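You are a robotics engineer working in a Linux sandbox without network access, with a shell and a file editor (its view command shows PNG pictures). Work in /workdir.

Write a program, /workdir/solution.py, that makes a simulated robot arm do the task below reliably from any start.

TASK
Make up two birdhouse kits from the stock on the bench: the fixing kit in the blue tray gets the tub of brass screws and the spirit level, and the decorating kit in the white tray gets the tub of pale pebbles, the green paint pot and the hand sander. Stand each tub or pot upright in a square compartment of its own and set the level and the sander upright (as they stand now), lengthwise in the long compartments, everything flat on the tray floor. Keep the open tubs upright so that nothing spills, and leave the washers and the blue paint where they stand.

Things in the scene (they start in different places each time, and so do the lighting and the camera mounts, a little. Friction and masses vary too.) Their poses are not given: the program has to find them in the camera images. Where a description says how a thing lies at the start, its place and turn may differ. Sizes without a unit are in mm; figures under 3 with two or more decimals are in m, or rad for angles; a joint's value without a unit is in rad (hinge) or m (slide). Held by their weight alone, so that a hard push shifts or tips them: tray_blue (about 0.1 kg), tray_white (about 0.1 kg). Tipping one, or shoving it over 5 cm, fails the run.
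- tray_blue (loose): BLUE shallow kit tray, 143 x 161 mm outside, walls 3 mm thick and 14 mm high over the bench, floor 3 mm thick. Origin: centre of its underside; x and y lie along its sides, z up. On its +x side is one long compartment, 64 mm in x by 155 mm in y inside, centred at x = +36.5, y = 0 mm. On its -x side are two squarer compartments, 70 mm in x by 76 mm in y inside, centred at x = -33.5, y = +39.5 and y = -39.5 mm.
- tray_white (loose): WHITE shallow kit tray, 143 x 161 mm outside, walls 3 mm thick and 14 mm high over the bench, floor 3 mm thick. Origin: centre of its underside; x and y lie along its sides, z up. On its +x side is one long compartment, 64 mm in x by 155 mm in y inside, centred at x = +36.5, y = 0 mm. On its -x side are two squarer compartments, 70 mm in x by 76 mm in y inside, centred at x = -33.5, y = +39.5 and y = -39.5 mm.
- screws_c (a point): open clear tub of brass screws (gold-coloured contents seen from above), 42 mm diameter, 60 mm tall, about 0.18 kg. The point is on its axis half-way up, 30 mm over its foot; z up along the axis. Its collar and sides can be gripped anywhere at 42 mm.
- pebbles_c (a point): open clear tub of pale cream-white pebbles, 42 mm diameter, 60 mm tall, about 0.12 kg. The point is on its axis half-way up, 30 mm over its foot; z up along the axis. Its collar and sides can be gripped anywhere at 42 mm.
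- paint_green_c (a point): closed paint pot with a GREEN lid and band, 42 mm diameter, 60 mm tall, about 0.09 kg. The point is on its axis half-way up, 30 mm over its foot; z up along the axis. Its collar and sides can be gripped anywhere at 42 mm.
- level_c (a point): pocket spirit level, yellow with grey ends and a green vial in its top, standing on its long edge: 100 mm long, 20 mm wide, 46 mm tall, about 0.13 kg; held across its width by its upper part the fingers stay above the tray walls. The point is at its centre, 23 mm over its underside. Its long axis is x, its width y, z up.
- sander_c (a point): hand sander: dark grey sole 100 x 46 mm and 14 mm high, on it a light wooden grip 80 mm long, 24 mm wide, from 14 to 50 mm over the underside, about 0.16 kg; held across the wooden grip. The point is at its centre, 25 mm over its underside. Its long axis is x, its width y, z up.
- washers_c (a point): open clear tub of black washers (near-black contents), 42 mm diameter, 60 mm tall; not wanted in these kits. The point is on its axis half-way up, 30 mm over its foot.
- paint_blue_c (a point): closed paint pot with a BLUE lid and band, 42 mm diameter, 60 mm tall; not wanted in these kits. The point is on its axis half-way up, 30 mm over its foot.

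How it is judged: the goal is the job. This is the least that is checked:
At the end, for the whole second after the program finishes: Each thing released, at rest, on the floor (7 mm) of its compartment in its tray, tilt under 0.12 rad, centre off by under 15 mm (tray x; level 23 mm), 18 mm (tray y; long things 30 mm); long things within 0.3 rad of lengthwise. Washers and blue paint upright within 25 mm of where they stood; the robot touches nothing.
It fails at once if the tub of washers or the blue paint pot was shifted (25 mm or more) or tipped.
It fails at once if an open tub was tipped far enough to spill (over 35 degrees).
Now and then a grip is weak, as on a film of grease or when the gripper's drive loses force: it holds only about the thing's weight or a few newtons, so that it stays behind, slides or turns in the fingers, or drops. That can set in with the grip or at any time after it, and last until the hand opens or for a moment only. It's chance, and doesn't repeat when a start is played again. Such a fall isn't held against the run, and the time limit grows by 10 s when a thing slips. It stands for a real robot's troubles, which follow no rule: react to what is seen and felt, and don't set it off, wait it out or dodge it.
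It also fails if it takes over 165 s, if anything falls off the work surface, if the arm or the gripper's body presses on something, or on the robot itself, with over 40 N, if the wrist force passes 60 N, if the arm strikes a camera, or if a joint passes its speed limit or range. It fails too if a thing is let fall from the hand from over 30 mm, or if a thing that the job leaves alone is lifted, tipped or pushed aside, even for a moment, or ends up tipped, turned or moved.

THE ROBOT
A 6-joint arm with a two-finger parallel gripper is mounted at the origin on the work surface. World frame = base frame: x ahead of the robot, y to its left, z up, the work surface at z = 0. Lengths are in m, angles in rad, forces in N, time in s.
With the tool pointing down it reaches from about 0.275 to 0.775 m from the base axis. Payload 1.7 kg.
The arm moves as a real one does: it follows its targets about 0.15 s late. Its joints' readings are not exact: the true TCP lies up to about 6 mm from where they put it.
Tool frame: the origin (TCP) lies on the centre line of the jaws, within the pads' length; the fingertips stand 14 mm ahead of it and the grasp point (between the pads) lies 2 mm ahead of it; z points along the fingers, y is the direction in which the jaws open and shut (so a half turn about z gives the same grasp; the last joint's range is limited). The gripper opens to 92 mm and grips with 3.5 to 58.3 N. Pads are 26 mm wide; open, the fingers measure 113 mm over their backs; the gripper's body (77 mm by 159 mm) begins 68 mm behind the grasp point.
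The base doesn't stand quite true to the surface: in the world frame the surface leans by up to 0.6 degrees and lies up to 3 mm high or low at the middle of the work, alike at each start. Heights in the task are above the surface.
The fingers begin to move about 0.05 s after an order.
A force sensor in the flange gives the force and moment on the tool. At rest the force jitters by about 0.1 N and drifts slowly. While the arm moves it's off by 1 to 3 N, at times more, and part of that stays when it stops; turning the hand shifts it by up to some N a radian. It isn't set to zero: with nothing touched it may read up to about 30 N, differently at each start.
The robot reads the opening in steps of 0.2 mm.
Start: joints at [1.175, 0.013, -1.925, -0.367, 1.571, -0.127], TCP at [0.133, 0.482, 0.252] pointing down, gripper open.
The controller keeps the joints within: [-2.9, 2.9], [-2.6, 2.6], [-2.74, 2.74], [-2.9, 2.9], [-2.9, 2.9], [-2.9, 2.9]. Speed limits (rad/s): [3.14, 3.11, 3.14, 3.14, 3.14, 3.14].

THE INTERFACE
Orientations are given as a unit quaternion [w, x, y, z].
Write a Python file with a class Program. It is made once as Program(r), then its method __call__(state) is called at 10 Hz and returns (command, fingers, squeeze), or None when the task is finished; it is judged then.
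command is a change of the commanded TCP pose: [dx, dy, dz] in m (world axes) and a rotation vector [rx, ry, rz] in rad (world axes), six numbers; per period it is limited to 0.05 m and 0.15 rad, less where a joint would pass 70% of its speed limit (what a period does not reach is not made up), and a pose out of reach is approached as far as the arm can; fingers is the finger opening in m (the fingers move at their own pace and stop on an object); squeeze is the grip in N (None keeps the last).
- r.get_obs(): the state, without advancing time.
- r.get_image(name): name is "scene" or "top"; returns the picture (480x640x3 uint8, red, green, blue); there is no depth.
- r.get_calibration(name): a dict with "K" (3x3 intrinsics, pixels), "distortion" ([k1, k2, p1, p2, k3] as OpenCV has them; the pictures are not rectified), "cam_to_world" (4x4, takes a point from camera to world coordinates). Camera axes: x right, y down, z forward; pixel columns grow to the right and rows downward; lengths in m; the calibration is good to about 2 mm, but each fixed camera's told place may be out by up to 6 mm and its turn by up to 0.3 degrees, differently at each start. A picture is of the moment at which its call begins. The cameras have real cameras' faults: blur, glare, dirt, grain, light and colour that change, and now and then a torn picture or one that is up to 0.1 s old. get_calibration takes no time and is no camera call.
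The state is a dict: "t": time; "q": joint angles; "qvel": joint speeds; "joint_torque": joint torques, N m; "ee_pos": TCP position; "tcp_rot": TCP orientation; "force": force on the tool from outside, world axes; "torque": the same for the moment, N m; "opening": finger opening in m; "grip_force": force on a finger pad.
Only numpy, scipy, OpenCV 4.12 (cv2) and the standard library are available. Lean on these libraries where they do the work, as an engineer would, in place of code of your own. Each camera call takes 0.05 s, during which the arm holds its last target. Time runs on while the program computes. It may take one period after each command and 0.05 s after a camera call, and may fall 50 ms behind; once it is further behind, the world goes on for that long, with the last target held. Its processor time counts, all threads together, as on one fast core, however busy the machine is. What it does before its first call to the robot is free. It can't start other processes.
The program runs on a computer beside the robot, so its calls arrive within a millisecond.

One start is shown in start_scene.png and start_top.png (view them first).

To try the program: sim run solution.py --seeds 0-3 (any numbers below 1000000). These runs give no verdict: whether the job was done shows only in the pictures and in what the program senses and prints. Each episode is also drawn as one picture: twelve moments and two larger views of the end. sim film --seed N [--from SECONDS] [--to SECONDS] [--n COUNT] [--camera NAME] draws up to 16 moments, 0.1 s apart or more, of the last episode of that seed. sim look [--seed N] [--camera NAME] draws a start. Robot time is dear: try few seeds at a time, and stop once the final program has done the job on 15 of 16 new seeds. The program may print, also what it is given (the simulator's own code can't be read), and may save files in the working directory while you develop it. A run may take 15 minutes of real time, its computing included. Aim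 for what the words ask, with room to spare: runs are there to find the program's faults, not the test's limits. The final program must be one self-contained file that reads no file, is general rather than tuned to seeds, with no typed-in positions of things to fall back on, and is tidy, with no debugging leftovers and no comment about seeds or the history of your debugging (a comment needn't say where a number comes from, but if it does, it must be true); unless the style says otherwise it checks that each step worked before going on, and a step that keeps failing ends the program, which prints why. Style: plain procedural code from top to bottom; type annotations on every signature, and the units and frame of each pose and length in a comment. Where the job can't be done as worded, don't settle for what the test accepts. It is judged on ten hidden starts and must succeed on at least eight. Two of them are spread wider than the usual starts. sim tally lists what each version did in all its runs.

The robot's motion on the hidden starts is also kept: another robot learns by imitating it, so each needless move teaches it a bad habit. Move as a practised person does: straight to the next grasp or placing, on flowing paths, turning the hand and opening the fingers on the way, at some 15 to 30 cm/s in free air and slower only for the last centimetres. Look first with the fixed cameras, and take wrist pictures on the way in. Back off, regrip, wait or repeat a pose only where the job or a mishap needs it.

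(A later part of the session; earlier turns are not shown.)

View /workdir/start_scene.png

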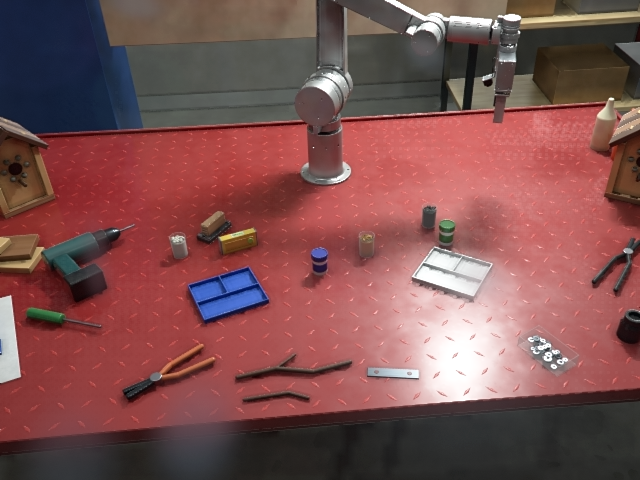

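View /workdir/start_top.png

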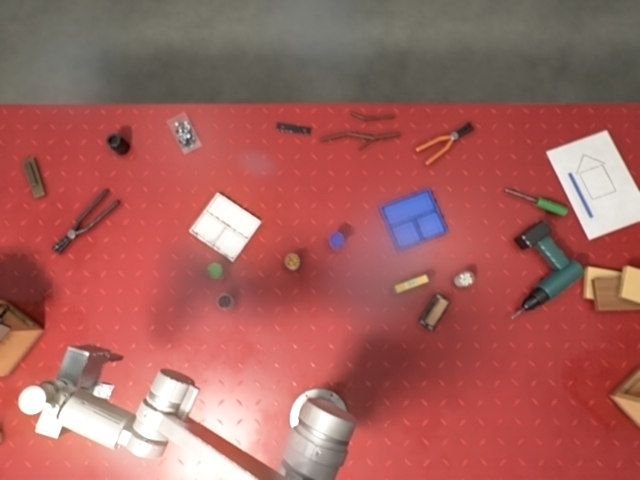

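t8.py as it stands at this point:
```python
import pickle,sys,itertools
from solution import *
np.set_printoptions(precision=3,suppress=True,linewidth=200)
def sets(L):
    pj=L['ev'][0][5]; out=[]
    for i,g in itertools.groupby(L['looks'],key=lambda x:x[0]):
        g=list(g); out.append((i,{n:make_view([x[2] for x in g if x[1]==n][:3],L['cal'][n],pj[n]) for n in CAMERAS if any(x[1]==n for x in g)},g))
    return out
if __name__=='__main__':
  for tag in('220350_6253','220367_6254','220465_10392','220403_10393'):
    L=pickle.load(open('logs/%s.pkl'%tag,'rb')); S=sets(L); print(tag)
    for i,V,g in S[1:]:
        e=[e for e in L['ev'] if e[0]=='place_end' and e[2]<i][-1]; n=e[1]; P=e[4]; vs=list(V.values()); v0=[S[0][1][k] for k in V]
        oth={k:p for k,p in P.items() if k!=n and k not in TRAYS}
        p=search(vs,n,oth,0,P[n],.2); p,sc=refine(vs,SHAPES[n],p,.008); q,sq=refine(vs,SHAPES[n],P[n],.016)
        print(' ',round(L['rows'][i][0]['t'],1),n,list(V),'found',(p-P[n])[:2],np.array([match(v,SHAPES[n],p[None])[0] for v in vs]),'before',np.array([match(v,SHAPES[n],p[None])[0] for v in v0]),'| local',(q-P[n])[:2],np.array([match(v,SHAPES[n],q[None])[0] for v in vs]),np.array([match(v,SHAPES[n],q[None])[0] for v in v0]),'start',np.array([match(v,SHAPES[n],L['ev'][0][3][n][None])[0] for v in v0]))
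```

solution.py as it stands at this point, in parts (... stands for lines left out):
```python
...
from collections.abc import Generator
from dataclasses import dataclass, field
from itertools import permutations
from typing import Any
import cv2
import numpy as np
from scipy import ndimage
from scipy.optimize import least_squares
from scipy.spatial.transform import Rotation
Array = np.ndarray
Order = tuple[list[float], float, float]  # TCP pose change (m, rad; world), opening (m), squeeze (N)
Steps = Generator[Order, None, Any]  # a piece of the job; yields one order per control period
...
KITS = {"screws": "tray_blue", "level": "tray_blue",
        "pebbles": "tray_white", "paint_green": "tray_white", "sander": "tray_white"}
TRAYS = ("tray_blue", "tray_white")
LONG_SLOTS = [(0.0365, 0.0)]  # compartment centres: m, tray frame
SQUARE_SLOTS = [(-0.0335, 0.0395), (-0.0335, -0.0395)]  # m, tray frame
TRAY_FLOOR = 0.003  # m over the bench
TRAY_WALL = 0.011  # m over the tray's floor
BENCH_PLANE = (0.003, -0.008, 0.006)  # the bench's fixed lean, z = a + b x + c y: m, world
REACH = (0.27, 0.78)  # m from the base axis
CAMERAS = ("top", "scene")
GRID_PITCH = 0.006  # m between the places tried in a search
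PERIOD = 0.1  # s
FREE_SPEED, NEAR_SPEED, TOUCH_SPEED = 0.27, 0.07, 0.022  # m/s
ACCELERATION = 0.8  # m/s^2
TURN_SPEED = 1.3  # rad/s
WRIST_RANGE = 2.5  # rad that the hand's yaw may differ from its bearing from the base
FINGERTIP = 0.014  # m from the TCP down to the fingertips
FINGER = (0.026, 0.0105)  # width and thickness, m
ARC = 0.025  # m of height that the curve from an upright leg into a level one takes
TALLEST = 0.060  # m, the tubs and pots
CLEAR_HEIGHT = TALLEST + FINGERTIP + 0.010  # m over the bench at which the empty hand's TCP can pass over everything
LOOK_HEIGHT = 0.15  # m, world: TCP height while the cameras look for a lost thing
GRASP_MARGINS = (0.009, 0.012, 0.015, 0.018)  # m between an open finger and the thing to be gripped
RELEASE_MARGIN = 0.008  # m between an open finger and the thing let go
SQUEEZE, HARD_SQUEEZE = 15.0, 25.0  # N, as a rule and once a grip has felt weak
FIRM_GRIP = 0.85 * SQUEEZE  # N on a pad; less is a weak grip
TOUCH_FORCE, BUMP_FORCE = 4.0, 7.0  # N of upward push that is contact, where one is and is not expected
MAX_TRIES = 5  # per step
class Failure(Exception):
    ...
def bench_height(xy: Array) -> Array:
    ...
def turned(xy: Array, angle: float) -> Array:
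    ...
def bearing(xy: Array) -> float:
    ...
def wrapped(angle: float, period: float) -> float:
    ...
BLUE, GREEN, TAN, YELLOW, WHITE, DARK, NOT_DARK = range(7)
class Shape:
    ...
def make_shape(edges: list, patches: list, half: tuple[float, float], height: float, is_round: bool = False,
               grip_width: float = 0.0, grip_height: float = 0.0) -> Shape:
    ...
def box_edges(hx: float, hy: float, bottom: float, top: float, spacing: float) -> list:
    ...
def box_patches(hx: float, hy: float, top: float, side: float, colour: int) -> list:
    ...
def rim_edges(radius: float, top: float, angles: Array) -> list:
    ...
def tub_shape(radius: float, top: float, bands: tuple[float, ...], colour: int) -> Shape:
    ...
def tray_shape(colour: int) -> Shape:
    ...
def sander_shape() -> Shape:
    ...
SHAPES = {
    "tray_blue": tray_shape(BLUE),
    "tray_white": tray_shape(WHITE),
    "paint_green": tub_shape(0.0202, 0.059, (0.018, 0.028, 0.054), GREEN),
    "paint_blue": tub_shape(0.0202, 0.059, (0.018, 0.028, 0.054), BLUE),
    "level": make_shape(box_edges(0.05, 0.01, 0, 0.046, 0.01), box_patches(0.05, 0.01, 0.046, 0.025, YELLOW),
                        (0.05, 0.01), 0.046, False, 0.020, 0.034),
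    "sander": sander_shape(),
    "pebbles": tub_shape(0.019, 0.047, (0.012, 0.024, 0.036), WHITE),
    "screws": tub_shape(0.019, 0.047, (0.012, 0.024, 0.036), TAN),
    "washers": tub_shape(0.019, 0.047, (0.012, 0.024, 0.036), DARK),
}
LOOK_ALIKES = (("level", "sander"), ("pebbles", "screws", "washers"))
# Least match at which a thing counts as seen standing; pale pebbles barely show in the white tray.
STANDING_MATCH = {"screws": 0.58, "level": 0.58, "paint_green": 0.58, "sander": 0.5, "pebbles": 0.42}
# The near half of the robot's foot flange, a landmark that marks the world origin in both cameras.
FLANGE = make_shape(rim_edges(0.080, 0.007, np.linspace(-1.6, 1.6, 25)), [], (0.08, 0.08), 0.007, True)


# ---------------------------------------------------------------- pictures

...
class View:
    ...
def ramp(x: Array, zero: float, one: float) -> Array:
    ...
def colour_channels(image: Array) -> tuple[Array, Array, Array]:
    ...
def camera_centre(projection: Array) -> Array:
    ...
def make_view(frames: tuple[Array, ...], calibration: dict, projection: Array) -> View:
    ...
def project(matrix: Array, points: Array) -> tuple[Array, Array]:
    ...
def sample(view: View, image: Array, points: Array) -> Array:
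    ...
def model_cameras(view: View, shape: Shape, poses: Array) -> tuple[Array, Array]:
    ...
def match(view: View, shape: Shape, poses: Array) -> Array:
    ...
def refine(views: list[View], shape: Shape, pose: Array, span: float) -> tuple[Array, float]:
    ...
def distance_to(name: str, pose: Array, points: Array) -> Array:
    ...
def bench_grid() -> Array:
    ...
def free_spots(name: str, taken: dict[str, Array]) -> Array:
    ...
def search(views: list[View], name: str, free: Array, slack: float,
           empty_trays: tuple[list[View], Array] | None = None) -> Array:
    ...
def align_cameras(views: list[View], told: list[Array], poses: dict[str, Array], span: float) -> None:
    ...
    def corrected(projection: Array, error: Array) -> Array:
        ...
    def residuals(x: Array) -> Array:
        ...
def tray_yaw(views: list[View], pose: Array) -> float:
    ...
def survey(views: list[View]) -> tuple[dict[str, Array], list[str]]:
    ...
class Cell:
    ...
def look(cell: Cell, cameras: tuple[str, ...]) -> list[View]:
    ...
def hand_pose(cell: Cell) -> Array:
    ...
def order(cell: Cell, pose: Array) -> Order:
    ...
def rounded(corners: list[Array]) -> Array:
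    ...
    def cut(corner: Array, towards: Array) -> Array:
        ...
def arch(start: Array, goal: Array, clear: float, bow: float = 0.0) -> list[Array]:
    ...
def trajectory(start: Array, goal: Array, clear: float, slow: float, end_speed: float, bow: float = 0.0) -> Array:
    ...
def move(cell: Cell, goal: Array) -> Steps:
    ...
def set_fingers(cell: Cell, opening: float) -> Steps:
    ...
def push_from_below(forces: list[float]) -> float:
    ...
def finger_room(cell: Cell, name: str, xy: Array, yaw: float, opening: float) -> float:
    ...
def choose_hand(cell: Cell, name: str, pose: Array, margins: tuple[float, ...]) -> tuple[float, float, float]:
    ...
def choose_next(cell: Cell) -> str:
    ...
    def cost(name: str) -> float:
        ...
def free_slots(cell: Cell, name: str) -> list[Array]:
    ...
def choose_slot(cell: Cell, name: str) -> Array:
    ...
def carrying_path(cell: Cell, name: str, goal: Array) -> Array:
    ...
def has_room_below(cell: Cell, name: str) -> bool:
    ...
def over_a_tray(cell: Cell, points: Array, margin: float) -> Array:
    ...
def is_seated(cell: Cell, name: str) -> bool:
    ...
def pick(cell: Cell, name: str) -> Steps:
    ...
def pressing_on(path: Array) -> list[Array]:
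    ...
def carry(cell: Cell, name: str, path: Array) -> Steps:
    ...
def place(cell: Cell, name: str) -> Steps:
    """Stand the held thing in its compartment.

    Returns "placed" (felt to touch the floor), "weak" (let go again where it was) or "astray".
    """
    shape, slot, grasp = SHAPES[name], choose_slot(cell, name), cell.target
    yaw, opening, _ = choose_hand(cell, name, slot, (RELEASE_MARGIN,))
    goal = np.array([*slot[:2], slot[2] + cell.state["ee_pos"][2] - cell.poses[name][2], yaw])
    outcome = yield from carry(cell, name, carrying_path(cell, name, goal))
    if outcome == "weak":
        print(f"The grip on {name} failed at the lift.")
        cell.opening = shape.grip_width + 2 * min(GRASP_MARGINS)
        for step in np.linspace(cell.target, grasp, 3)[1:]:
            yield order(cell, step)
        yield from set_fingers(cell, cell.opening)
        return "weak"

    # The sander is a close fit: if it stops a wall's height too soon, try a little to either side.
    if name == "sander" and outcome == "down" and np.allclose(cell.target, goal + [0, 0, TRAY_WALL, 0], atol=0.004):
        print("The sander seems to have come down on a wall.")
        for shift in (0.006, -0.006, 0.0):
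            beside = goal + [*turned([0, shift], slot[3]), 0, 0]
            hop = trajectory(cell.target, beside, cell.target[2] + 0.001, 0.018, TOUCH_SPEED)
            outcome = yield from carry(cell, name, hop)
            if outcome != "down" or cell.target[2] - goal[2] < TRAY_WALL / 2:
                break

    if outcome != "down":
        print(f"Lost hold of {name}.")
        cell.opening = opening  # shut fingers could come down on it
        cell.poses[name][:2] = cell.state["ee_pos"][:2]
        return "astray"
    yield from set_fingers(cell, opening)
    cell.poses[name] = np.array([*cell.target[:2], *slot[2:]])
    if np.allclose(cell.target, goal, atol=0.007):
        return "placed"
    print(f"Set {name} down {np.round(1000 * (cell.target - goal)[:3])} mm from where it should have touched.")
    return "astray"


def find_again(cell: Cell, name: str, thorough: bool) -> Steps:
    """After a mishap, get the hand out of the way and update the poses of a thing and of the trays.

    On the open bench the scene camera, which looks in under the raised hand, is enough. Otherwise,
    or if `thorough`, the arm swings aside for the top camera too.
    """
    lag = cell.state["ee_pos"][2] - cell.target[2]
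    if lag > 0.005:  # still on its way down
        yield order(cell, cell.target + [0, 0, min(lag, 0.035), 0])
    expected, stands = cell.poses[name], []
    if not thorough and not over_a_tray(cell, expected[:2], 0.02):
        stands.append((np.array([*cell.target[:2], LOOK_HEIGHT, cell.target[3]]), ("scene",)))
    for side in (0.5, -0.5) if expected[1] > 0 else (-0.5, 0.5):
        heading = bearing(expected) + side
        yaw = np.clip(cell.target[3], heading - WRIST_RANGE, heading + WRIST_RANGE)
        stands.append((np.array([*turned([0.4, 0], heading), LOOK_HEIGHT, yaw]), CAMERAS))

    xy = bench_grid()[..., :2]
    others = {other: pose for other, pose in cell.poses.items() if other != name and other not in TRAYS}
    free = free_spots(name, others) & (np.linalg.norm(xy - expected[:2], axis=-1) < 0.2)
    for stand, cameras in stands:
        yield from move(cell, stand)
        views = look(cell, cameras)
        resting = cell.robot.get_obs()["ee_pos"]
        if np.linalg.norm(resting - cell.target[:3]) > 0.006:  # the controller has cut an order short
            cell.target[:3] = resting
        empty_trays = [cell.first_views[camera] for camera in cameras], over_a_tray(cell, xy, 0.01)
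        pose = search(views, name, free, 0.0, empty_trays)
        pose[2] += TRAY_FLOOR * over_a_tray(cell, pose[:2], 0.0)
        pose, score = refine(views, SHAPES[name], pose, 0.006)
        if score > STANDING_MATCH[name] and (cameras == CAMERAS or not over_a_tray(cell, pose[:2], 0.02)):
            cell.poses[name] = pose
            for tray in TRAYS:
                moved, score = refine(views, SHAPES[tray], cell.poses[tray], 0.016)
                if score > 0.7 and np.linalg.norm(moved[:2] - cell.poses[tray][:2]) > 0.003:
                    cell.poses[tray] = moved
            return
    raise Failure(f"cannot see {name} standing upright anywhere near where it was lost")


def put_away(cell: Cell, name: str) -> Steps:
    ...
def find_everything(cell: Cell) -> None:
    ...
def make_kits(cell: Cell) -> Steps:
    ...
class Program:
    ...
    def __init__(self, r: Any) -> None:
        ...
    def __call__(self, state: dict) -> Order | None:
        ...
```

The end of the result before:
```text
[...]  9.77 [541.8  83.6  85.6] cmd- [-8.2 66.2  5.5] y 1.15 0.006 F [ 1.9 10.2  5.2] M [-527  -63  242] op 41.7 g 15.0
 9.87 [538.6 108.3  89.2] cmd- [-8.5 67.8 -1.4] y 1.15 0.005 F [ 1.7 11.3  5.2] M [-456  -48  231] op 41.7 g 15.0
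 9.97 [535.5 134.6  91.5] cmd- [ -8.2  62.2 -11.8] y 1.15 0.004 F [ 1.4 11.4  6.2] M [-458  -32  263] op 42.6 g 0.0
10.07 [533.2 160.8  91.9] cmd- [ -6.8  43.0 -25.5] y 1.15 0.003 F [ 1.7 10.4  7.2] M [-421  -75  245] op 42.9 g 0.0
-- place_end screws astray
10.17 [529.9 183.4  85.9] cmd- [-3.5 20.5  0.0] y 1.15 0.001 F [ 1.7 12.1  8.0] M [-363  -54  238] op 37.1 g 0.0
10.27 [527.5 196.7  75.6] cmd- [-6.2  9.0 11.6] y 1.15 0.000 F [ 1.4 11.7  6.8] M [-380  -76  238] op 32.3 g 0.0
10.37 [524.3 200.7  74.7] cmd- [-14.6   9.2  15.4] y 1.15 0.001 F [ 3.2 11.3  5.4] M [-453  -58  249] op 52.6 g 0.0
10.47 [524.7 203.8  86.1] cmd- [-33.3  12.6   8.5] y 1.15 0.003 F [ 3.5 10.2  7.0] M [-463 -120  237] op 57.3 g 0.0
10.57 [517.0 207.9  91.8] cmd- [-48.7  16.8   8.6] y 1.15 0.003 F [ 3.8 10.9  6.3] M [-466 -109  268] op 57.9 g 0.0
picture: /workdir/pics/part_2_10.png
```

```bash
cd /workdir; cat > an.py <<'E'
import pickle,sys
from t8 import *
np.set_printoptions(precision=1,suppress=True,linewidth=200,floatmode='fixed')
tiles=[]
for tag in sys.argv[1:]:
    L=pickle.load(open('logs/%s.pkl'%tag,'rb')); S=sets(L); pj=L['ev'][0][5]
    P=[e for e in L['ev'] if e[0].endswith('end')][-1][4]; P0=L['ev'][0][3]; V=list(S[-1][1].values()); print(tag,'tray moved',[(P[t]-P0[t])[:2]*1e3 for t in TRAYS],[(refine(V,SHAPES[t],P0[t],.016)[0]-P0[t])[:2]*1e3 for t in TRAYS])
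    for n in KITS:
        p,sc=refine(V,SHAPES[n],P[n],.012); q,sq=refine(V,SHAPES[n],P[n],.028)
        print('  %-12s'%n,turned(p[:2]-P[n][:2],-P[KITS[n]][3])*1e3,'%.2f'%sc,turned(q[:2]-P[n][:2],-P[KITS[n]][3])*1e3,'%.2f %.2f'%(sq,q[3]-P[n][3]))
    row=[]; x=S[-1][2][-1]
    for t in TRAYS:
        u=np.array(project(pj[x[1]],P[t][None,:3]+[0,0,.02]))[:,0]
        row.append(cv2.resize(cv2.getRectSubPix(x[2],(100,84),tuple(u))[...,::-1],None,fx=3.5,fy=3.5,interpolation=cv2.INTER_CUBIC))
    tiles.append(np.hstack(row))
if len(tiles)%2: tiles.append(tiles[0]*0)
cv2.imwrite('pics/end.png',np.vstack([np.hstack(tiles[i:i+2]) for i in range(0,len(tiles),2)]))
E
python3 an.py 220943_15914 220938_15915 220985_18485; python3 - <<'E'
from t8 import *
L=pickle.load(open('logs/220985_18485.pkl','rb')); S=sets(L); P=L['ev'][-1][4]
for i,V,g in S[1:]:
    vs=list(V.values()); p,sc=refine(vs,SHAPES['sander'],P['sander'],.024); print(p-P['sander'],sc,[match(v,SHAPES['sander'],p[None]) for v in vs])
E
```

View /workdir/pics/end.png

```text
220943_15914 tray moved [array([3.5, 1.0]), array([ 3.0, -1.5])] [array([3.0, 0.0]), array([ 3.0, -1.5])]
  screws       [-3.0  0.1] 0.57 [-3.0  0.1] 0.57 0.00
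  level        [ 2.8 -2.1] 0.57 [20.9 -1.4] 0.62 0.03
  pebbles      [-1.0 -0.2] 0.59 [-1.0 -0.2] 0.59 0.00
  paint_green  [-3.4 -3.7] 0.74 [-3.4 -3.7] 0.74 0.00
  sander       [ 1.2 -0.8] 0.70 [ 1.2 -0.8] 0.70 -0.04
220938_15915 tray moved [array([0.0, 0.0]), array([3.0, 1.5])] [array([ 2.0, -2.5]), array([3.0, 1.5])]
  screws       [-6.0 -2.5] 0.87 [-6.0 -2.5] 0.87 0.00
  level        [-0.7 -9.2] 0.98 [-0.7 -9.2] 0.98 0.01
  pebbles      [-0.4  2.9] 0.79 [-0.4  2.9] 0.79 0.00
  paint_green  [0.7 0.3] 0.91 [0.7 0.3] 0.91 0.00
  sander       [1.0 2.3] 0.82 [1.0 2.3] 0.82 0.01
220985_18485 tray moved [array([0.0, 0.0]), array([-11.4,  -6.2])] [array([-0.5,  0.0]), array([0.5, 0.5])]
  screws       [0.6 0.3] 0.84 [0.6 0.3] 0.84 0.00
  level        [0.0 0.0] 0.80 [0.0 0.0] 0.80 0.00
  pebbles      [0.0 0.0] 0.92 [0.0 0.0] 0.92 0.00
  paint_green  [0.0 0.0] 0.77 [0.0 0.0] 0.77 0.00
  sander       [ 0.5 -4.3] 0.44 [ 0.5 -4.3] 0.44 -0.02
[ 0.003 -0.004  0.    -0.025] 0.4269460439682007 [array([0.644], dtype=float32), array([0.21], dtype=float32)]
[ 0.003 -0.004  0.    -0.025] 0.43653881549835205 [array([0.658], dtype=float32), array([0.215], dtype=float32)]
```

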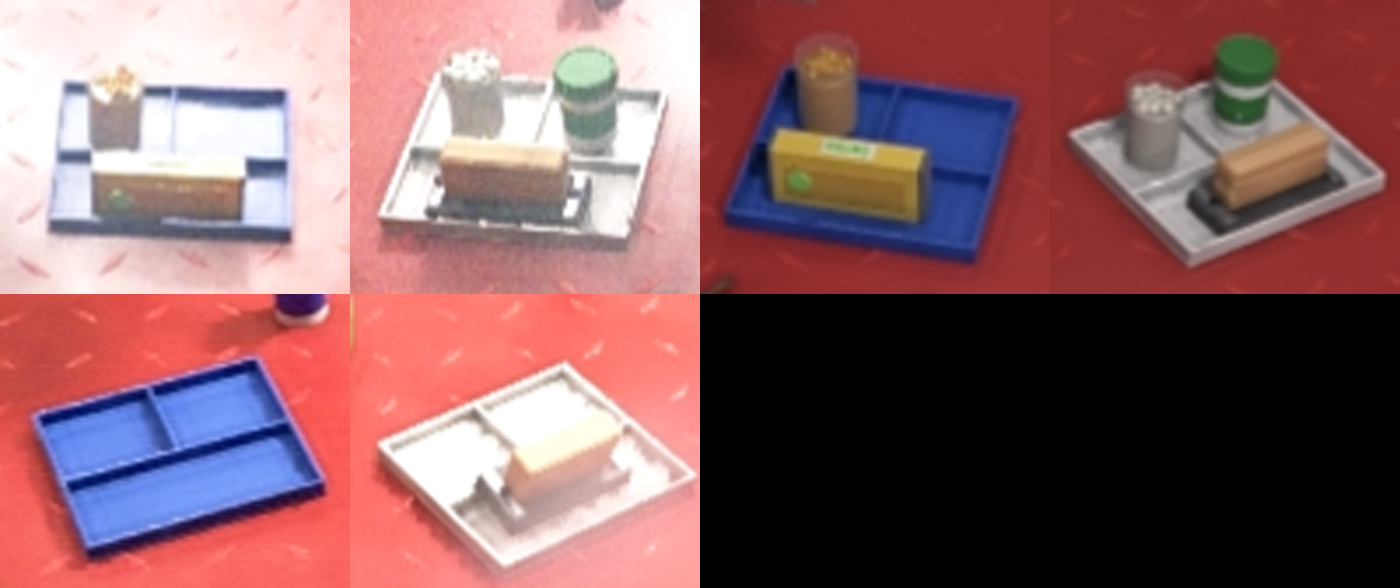

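```bash
cd /workdir; cat > ed.py <<'E'
s=open('solution.py').read()
def rep(a,b):
    global s
    assert s.count(a)==1,(s.count(a),a); s=s.replace(a,b)
rep('{"screws": 0.58, "level": 0.58, "paint_green": 0.58, "sander": 0.5, "pebbles": 0.42}','{"screws": 0.5, "level": 0.52, "paint_green": 0.58, "sander": 0.38, "pebbles": 0.42}')
rep("; pale pebbles barely show in the white tray.",". The sander may be aslant on a wall, and\n# pale pebbles barely show in the white tray.")
rep("(0.006, -0.006, 0.0)","(0.008, -0.008, 0.0)")
rep("if score > 0.7 and np.linalg.norm(moved[:2] - cell.poses[tray][:2]) > 0.003:","if score > 0.7 and np.linalg.norm(moved[:2] - cell.poses[tray][:2]) > 0.005:")
rep('''        if score > STANDING_MATCH[name] and (cameras == CAMERAS or not over_a_tray(cell, pose[:2], 0.02)):
''','''        trusted = cameras == CAMERAS or (score > 0.55 and not over_a_tray(cell, pose[:2], 0.02))
        if trusted and score > STANDING_MATCH[name]:
''')
open('solution.py','w').write(s)
E
python3 ed.py; cat > meas.py <<'E'
_mk=make_kits
def make_kits(cell):
    yield from _mk(cell)
    yield from move(cell,np.array([*turned([.38,0],np.sign(cell.target[1])*1.0),.2,cell.target[3]*.5]))
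    look(cell,CAMERAS)
E
cat solution.py tail.py meas.py > dbg.py; sim run dbg.py --seeds 200-207 | grep -v drawn | tee out.txt; python3 an.py $(awk '/ log /{print $2}' out.txt)
```

View /workdir/pics/end.png

```text
seed 200: ran (31.55 s, 0.7 s of it while the program computed)
  peaks (forces smoothed over 0.04 s; joint_speed as a share of its limit): {'wrist_N': 14.75, 'joint_speed': 0.51}
  printed:
    Both kits are made up.
    log 221107_21856
seed 201: ran (29.52 s, 0.47 s of it while the program computed)
  peaks (forces smoothed over 0.04 s; joint_speed as a share of its limit): {'wrist_N': 17.57, 'joint_speed': 0.55}
  printed:
    Both kits are made up.
    log 221102_21854
seed 202: ran (32.34 s, 0.79 s of it while the program computed)
  peaks (forces smoothed over 0.04 s; joint_speed as a share of its limit): {'wrist_N': 17.32, 'joint_speed': 0.44}
  printed:
    Both kits are made up.
    log 221110_21858
seed 203: ran (31.75 s, 1.0 s of it while the program computed)
  peaks (forces smoothed over 0.04 s; joint_speed as a share of its limit): {'wrist_N': 20.96, 'joint_speed': 0.49}
  printed:
    The grip on level failed at the lift.
    Finished, but the scene camera cannot confirm pebbles, paint_green, sander.
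    log 221111_21860
seed 204: ran (33.63 s, 0.78 s of it while the program computed)
  peaks (forces smoothed over 0.04 s; joint_speed as a share of its limit): {'wrist_N': 14.78, 'joint_speed': 0.43}
  printed:
    Both kits are made up.
    log 221146_24191
seed 205: ran (33.15 s, 0.9 s of it while the program computed)
  peaks (forces smoothed over 0.04 s; joint_speed as a share of its limit): {'wrist_N': 16.04, 'joint_speed': 0.47}
  printed:
    The grip on level failed at the lift.
    The grip on screws failed at the lift.
    Both kits are made up.
    log 221158_24820
seed 206: ran (35.97 s, 1.12 s of it while the program computed)
  peaks (forces smoothed over 0.04 s; joint_speed as a share of its limit): {'wrist_N': 16.9, 'joint_speed': 0.42}
  printed:
    The sander seems to have come down on a wall.
    Set sander down [7. 3. 1.] mm from where it should have touched.
    Both kits are made up.
    log 221162_25344
seed 207: ran (36.83 s, 0.88 s of it while the program computed)
  peaks (forces smoothed over 0.04 s; joint_speed as a share of its limit): {'wrist_N': 14.44, 'joint_speed': 0.47}
  printed:
    The grip on sander failed at the lift.
    Both kits are made up.
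    log 221162_25444
8 run
221107_21856 tray moved [array([0.0, 0.0]), array([0.0, 0.0])] [array([0.5, 0.0]), array([ 2.0, -0.5])]
  screws       [-0.9 -0.4] 0.83 [-0.9 -0.4] 0.83 0.00
  level        [ 1.9 -3.5] 0.87 [ 1.9 -3.5] 0.87 -0.02
  pebbles      [ 2.9 -2.6] 0.55 [ 2.9 -2.6] 0.55 0.00
  paint_green  [ 2.6 -3.7] 0.88 [ 2.6 -3.7] 0.88 0.00
  sander       [-2.5 -3.4] 0.82 [-2.5 -3.4] 0.82 -0.01
221102_21854 tray moved [array([0.0, 0.0]), array([0.0, 0.0])] [array([-0.5,  0.0]), array([1.0, 0.0])]
  screws       [-2.0 -0.3] 0.81 [-2.0 -0.3] 0.81 0.00
  level        [-0.5 -5.0] 0.91 [-0.5 -5.0] 0.91 0.01
  pebbles      [-0.5 -0.5] 0.66 [-0.5 -0.5] 0.66 0.00
  paint_green  [-2.6 -1.9] 0.88 [-2.6 -1.9] 0.88 0.00
  sander       [-3.6 -0.8] 0.82 [-3.6 -0.8] 0.82 0.00
221110_21858 tray moved [array([0.0, 0.0]), array([0.0, 0.0])] [array([4.0, 0.0]), array([ 1.0, -0.5])]
  screws       [-3.5 -1.8] 0.76 [-3.5 -1.8] 0.76 0.00
  level        [-0.3 -3.5] 0.72 [-0.3 -3.5] 0.72 -0.02
  pebbles      [-3.2 -2.4] 0.65 [-3.2 -2.4] 0.65 0.00
  paint_green  [ 2.0 -0.3] 0.83 [ 2.0 -0.3] 0.83 0.00
  sander       [-2.8 -5.3] 0.79 [-2.8 -5.3] 0.79 0.00
221111_21860 tray moved [array([0.0, 0.0]), array([0.0, 0.0])] [array([-0.5, -1.0]), array([ 0.0, -0.5])]
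  screws       [3.2 1.5] 0.72 [3.2 1.5] 0.72 0.00
  level        [2.9 0.9] 0.68 [2.9 0.9] 0.68 0.00
  pebbles      [-6.4 -1.0] 0.60 [-17.7  22.8] 0.65 0.00
  paint_green  [ 3.6 -1.2] 0.80 [ 3.6 -1.2] 0.80 0.00
  sander       [-4.3 -2.3] 0.75 [-4.3 -2.3] 0.75 0.01
221146_24191 tray moved [array([0.0, 0.0]), array([0.0, 0.0])] [array([0.5, 0.0]), array([ 0.0, -1.0])]
  screws       [ 1.1 -0.2] 0.78 [ 1.1 -0.2] 0.78 0.00
  level        [1.9 0.6] 0.88 [1.9 0.6] 0.88 0.01
  pebbles      [-4.6 -3.9] 0.73 [-4.6 -3.9] 0.73 0.00
  paint_green  [-0.1 -5.2] 0.81 [-0.1 -5.2] 0.81 0.00
  sander       [-1.1 -9.1] 0.78 [-1.1 -9.1] 0.78 0.02
221158_24820 tray moved [array([0.0, 0.0]), array([0.0, 0.0])] [array([-4.0,  1.0]), array([-1.0,  0.5])]
  screws       [2.6 1.5] 0.84 [2.6 1.5] 0.84 0.00
  level        [2.6 5.8] 0.86 [2.6 5.8] 0.86 -0.02
  pebbles      [ 2.3 -3.3] 0.68 [ 2.3 -3.3] 0.68 0.00
  paint_green  [-0.4 -3.6] 0.85 [-0.4 -3.6] 0.85 0.00
  sander       [-2.7 -1.4] 0.70 [-2.7 -1.4] 0.70 0.01
221162_25344 tray moved [array([0.0, 0.0]), array([0.0, 0.0])] [array([3.0, 0.5]), array([-1.0,  0.0])]
  screws       [-1.1 -4.3] 0.83 [-1.1 -4.3] 0.83 0.00
  level        [ 1.5 -2.2] 0.90 [ 1.5 -2.2] 0.90 -0.01
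  pebbles      [-4.3 -3.6] 0.60 [-4.3 -3.6] 0.60 0.00
  paint_green  [-2.5 -3.3] 0.90 [-2.5 -3.3] 0.90 0.00
  sander       [ 0.5 -0.2] 0.81 [ 0.5 -0.2] 0.81 0.01
221162_25444 tray moved [array([0.0, 0.0]), array([0.0, 0.0])] [array([2.5, 2.5]), array([-2.5,  0.5])]
  screws       [-1.2 -1.9] 0.82 [-1.2 -1.9] 0.82 0.00
  level        [-1.0 -5.4] 0.82 [-1.0 -5.4] 0.82 -0.02
  pebbles      [ 2.3 -3.0] 0.62 [ 2.3 -3.0] 0.62 0.00
  paint_green  [-0.2 -3.2] 0.82 [-0.2 -3.2] 0.82 0.00
  sander       [-3.3 -1.4] 0.67 [-3.3 -1.4] 0.67 -0.01
```

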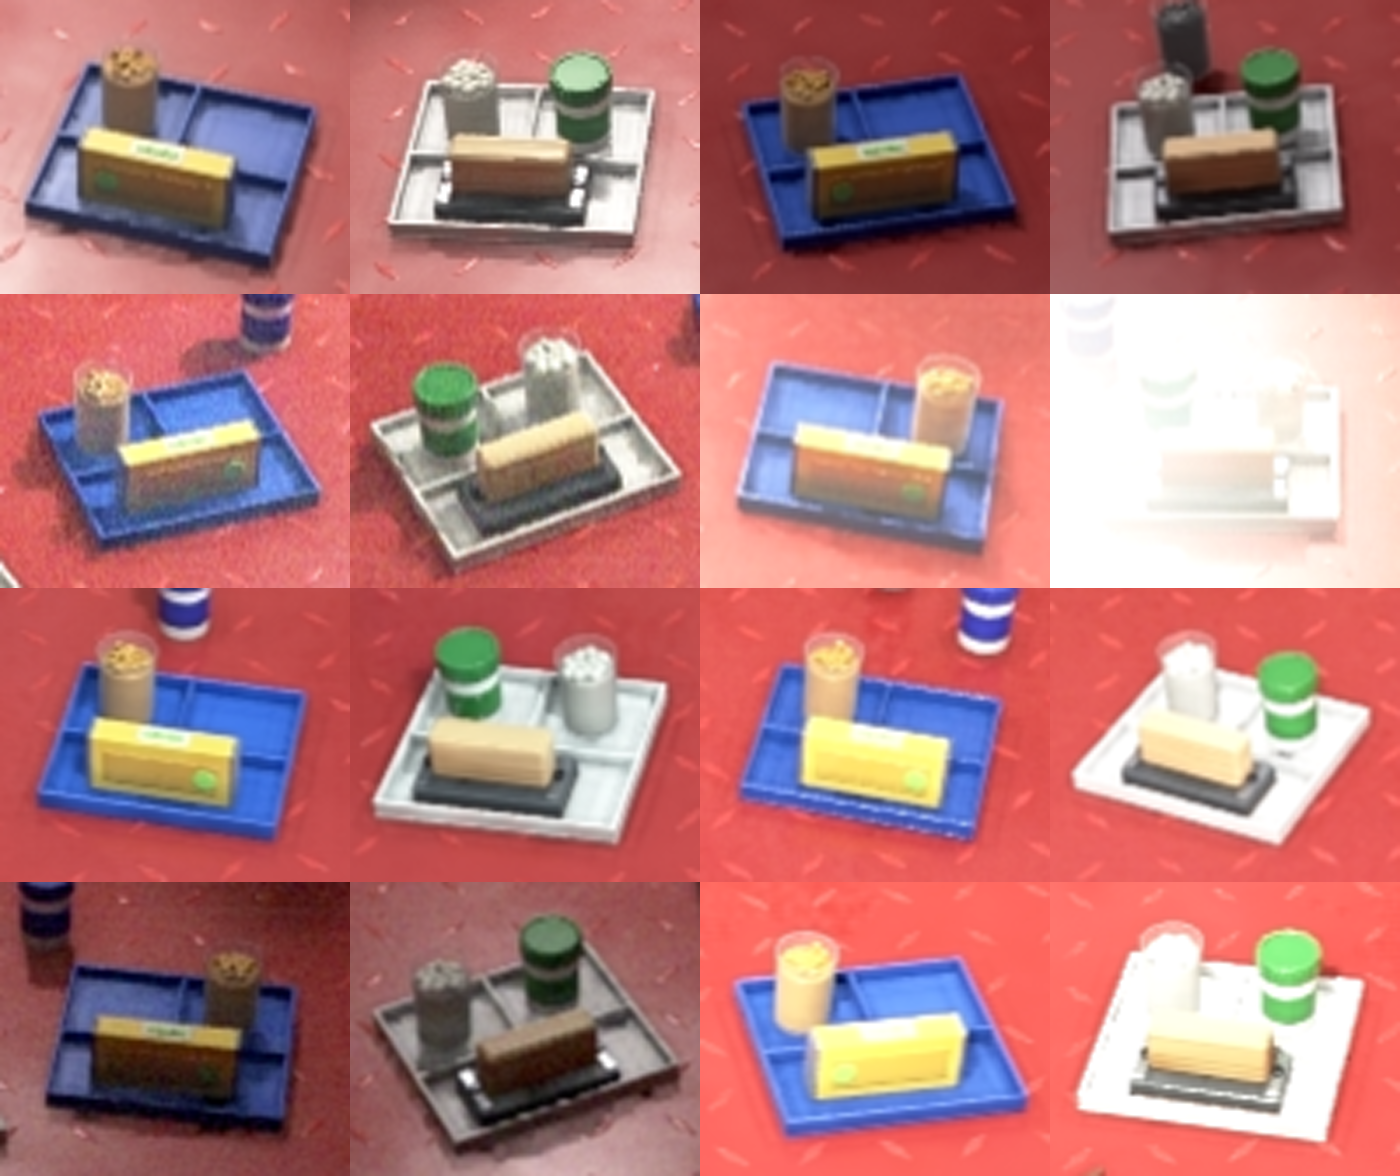

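```bash
cd /workdir; cat > w.py <<'E'
import pickle,sys,glob,subprocess
from solution import *
np.set_printoptions(precision=1,suppress=True,linewidth=200,floatmode='fixed')
for tag in sys.argv[1:]:
    L=pickle.load(open('logs/%s.pkl'%tag,'rb')); R=L['rows']; ev=L['ev']
    for a,b in zip(ev,ev[1:]):
        if a[0]!='place': continue
        g=np.array([r[0]['grip_force'] for r in R[a[2]:b[2]]])
        if b[3]=='weak': print(tag,a[1],'weak',g); continue
        P=a[3]; ty=P[KITS[a[1]]][3]
        ks=[k for k in range(a[2]+5,b[2]) if np.allclose(R[k][1][:2],R[b[2]-1][1][:2],atol=.009) and R[k][0]['ee_pos'][2]<.062]
        if a[1]=='sander': print(tag,'t %.1f yaw %.2f'%(R[a[2]][0]['t'],ty),P['tray_white'][:2]*1e3,'op %.1f'%(R[a[2]+5][0]['opening']*1e3),[ (round(R[k][0]['ee_pos'][2]*1e3),round(turned(R[k][0]['ee_pos'][:2]-R[k][1][:2],-ty)[0]*1e3,1)) for k in ks[:5]])
        if g[:-2].min()<14: print(tag,a[1],g)
E
python3 w.py $(awk '/ log /{print $2}' out.txt) | sed 's/np.float64//g'
```

```text
221107_21856 t 3.7 yaw -0.15 [ 625.8 -153.0] op 23.9 [(61, (0.0)), (53, (-0.0)), (48, (0.3)), (44, (0.4)), (41, (0.2))]
221102_21854 t 3.5 yaw 0.06 [ 521.5 -217.6] op 23.9 [(61, (1.2)), (53, (1.2)), (48, (1.2)), (44, (0.9)), (42, (1.2))]
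221102_21854 sander [15.0 15.0 15.0 15.0 15.0 15.0 15.0 15.0 15.0 15.0 15.0 15.0 14.0 15.0 15.0 15.0 15.0 15.0 15.0 15.0 15.0 15.0 15.0 15.0 15.0 15.0 15.0 15.0 15.0 15.0 15.0 15.0 15.0 15.0 15.1  0.0]
221110_21858 t 3.8 yaw 0.40 [ 645.7 -124.5] op 23.9 [(59, (-1.1)), (51, (-1.3)), (46, (-0.8)), (43, (-0.1)), (41, (0.1))]
221111_21860 level weak [15.0 15.0  8.0  0.0  0.0]
221111_21860 t 9.8 yaw -0.07 [550.7 -55.8] op 23.9 [(60, (-1.0)), (53, (-0.6)), (49, (-0.1)), (45, (-0.0)), (43, (1.2))]
221146_24191 t 9.0 yaw -0.27 [ 642.2 -195.0] op 23.9 [(58, (-2.0)), (49, (-2.3)), (46, (-1.4)), (43, (-0.4)), (40, (-0.2))]
221158_24820 t 8.9 yaw -0.48 [ 496.6 -207.0] op 23.9 [(60, (-0.1)), (51, (-0.9)), (46, (-0.6)), (43, (-0.1)), (41, (0.1))]
221158_24820 level weak [15.0 15.0  6.1  0.0  0.0]
221158_24820 screws weak [15.0 15.0  7.4  0.0  0.0]
221162_25344 t 8.9 yaw 0.42 [ 637.0 -137.5] op 23.9 [(58, (-4.3)), (50, (-3.2)), (48, (-1.3)), (47, (-0.6)), (50, (-6.6))]
221162_25444 sander weak [14.9 14.9  3.1  0.0  0.0]
221162_25444 t 4.8 yaw -0.25 [670.4 -43.5] op 23.9 [(61, (-0.7)), (51, (-1.0)), (46, (-0.8)), (43, (-0.1)), (40, (0.1))]
```

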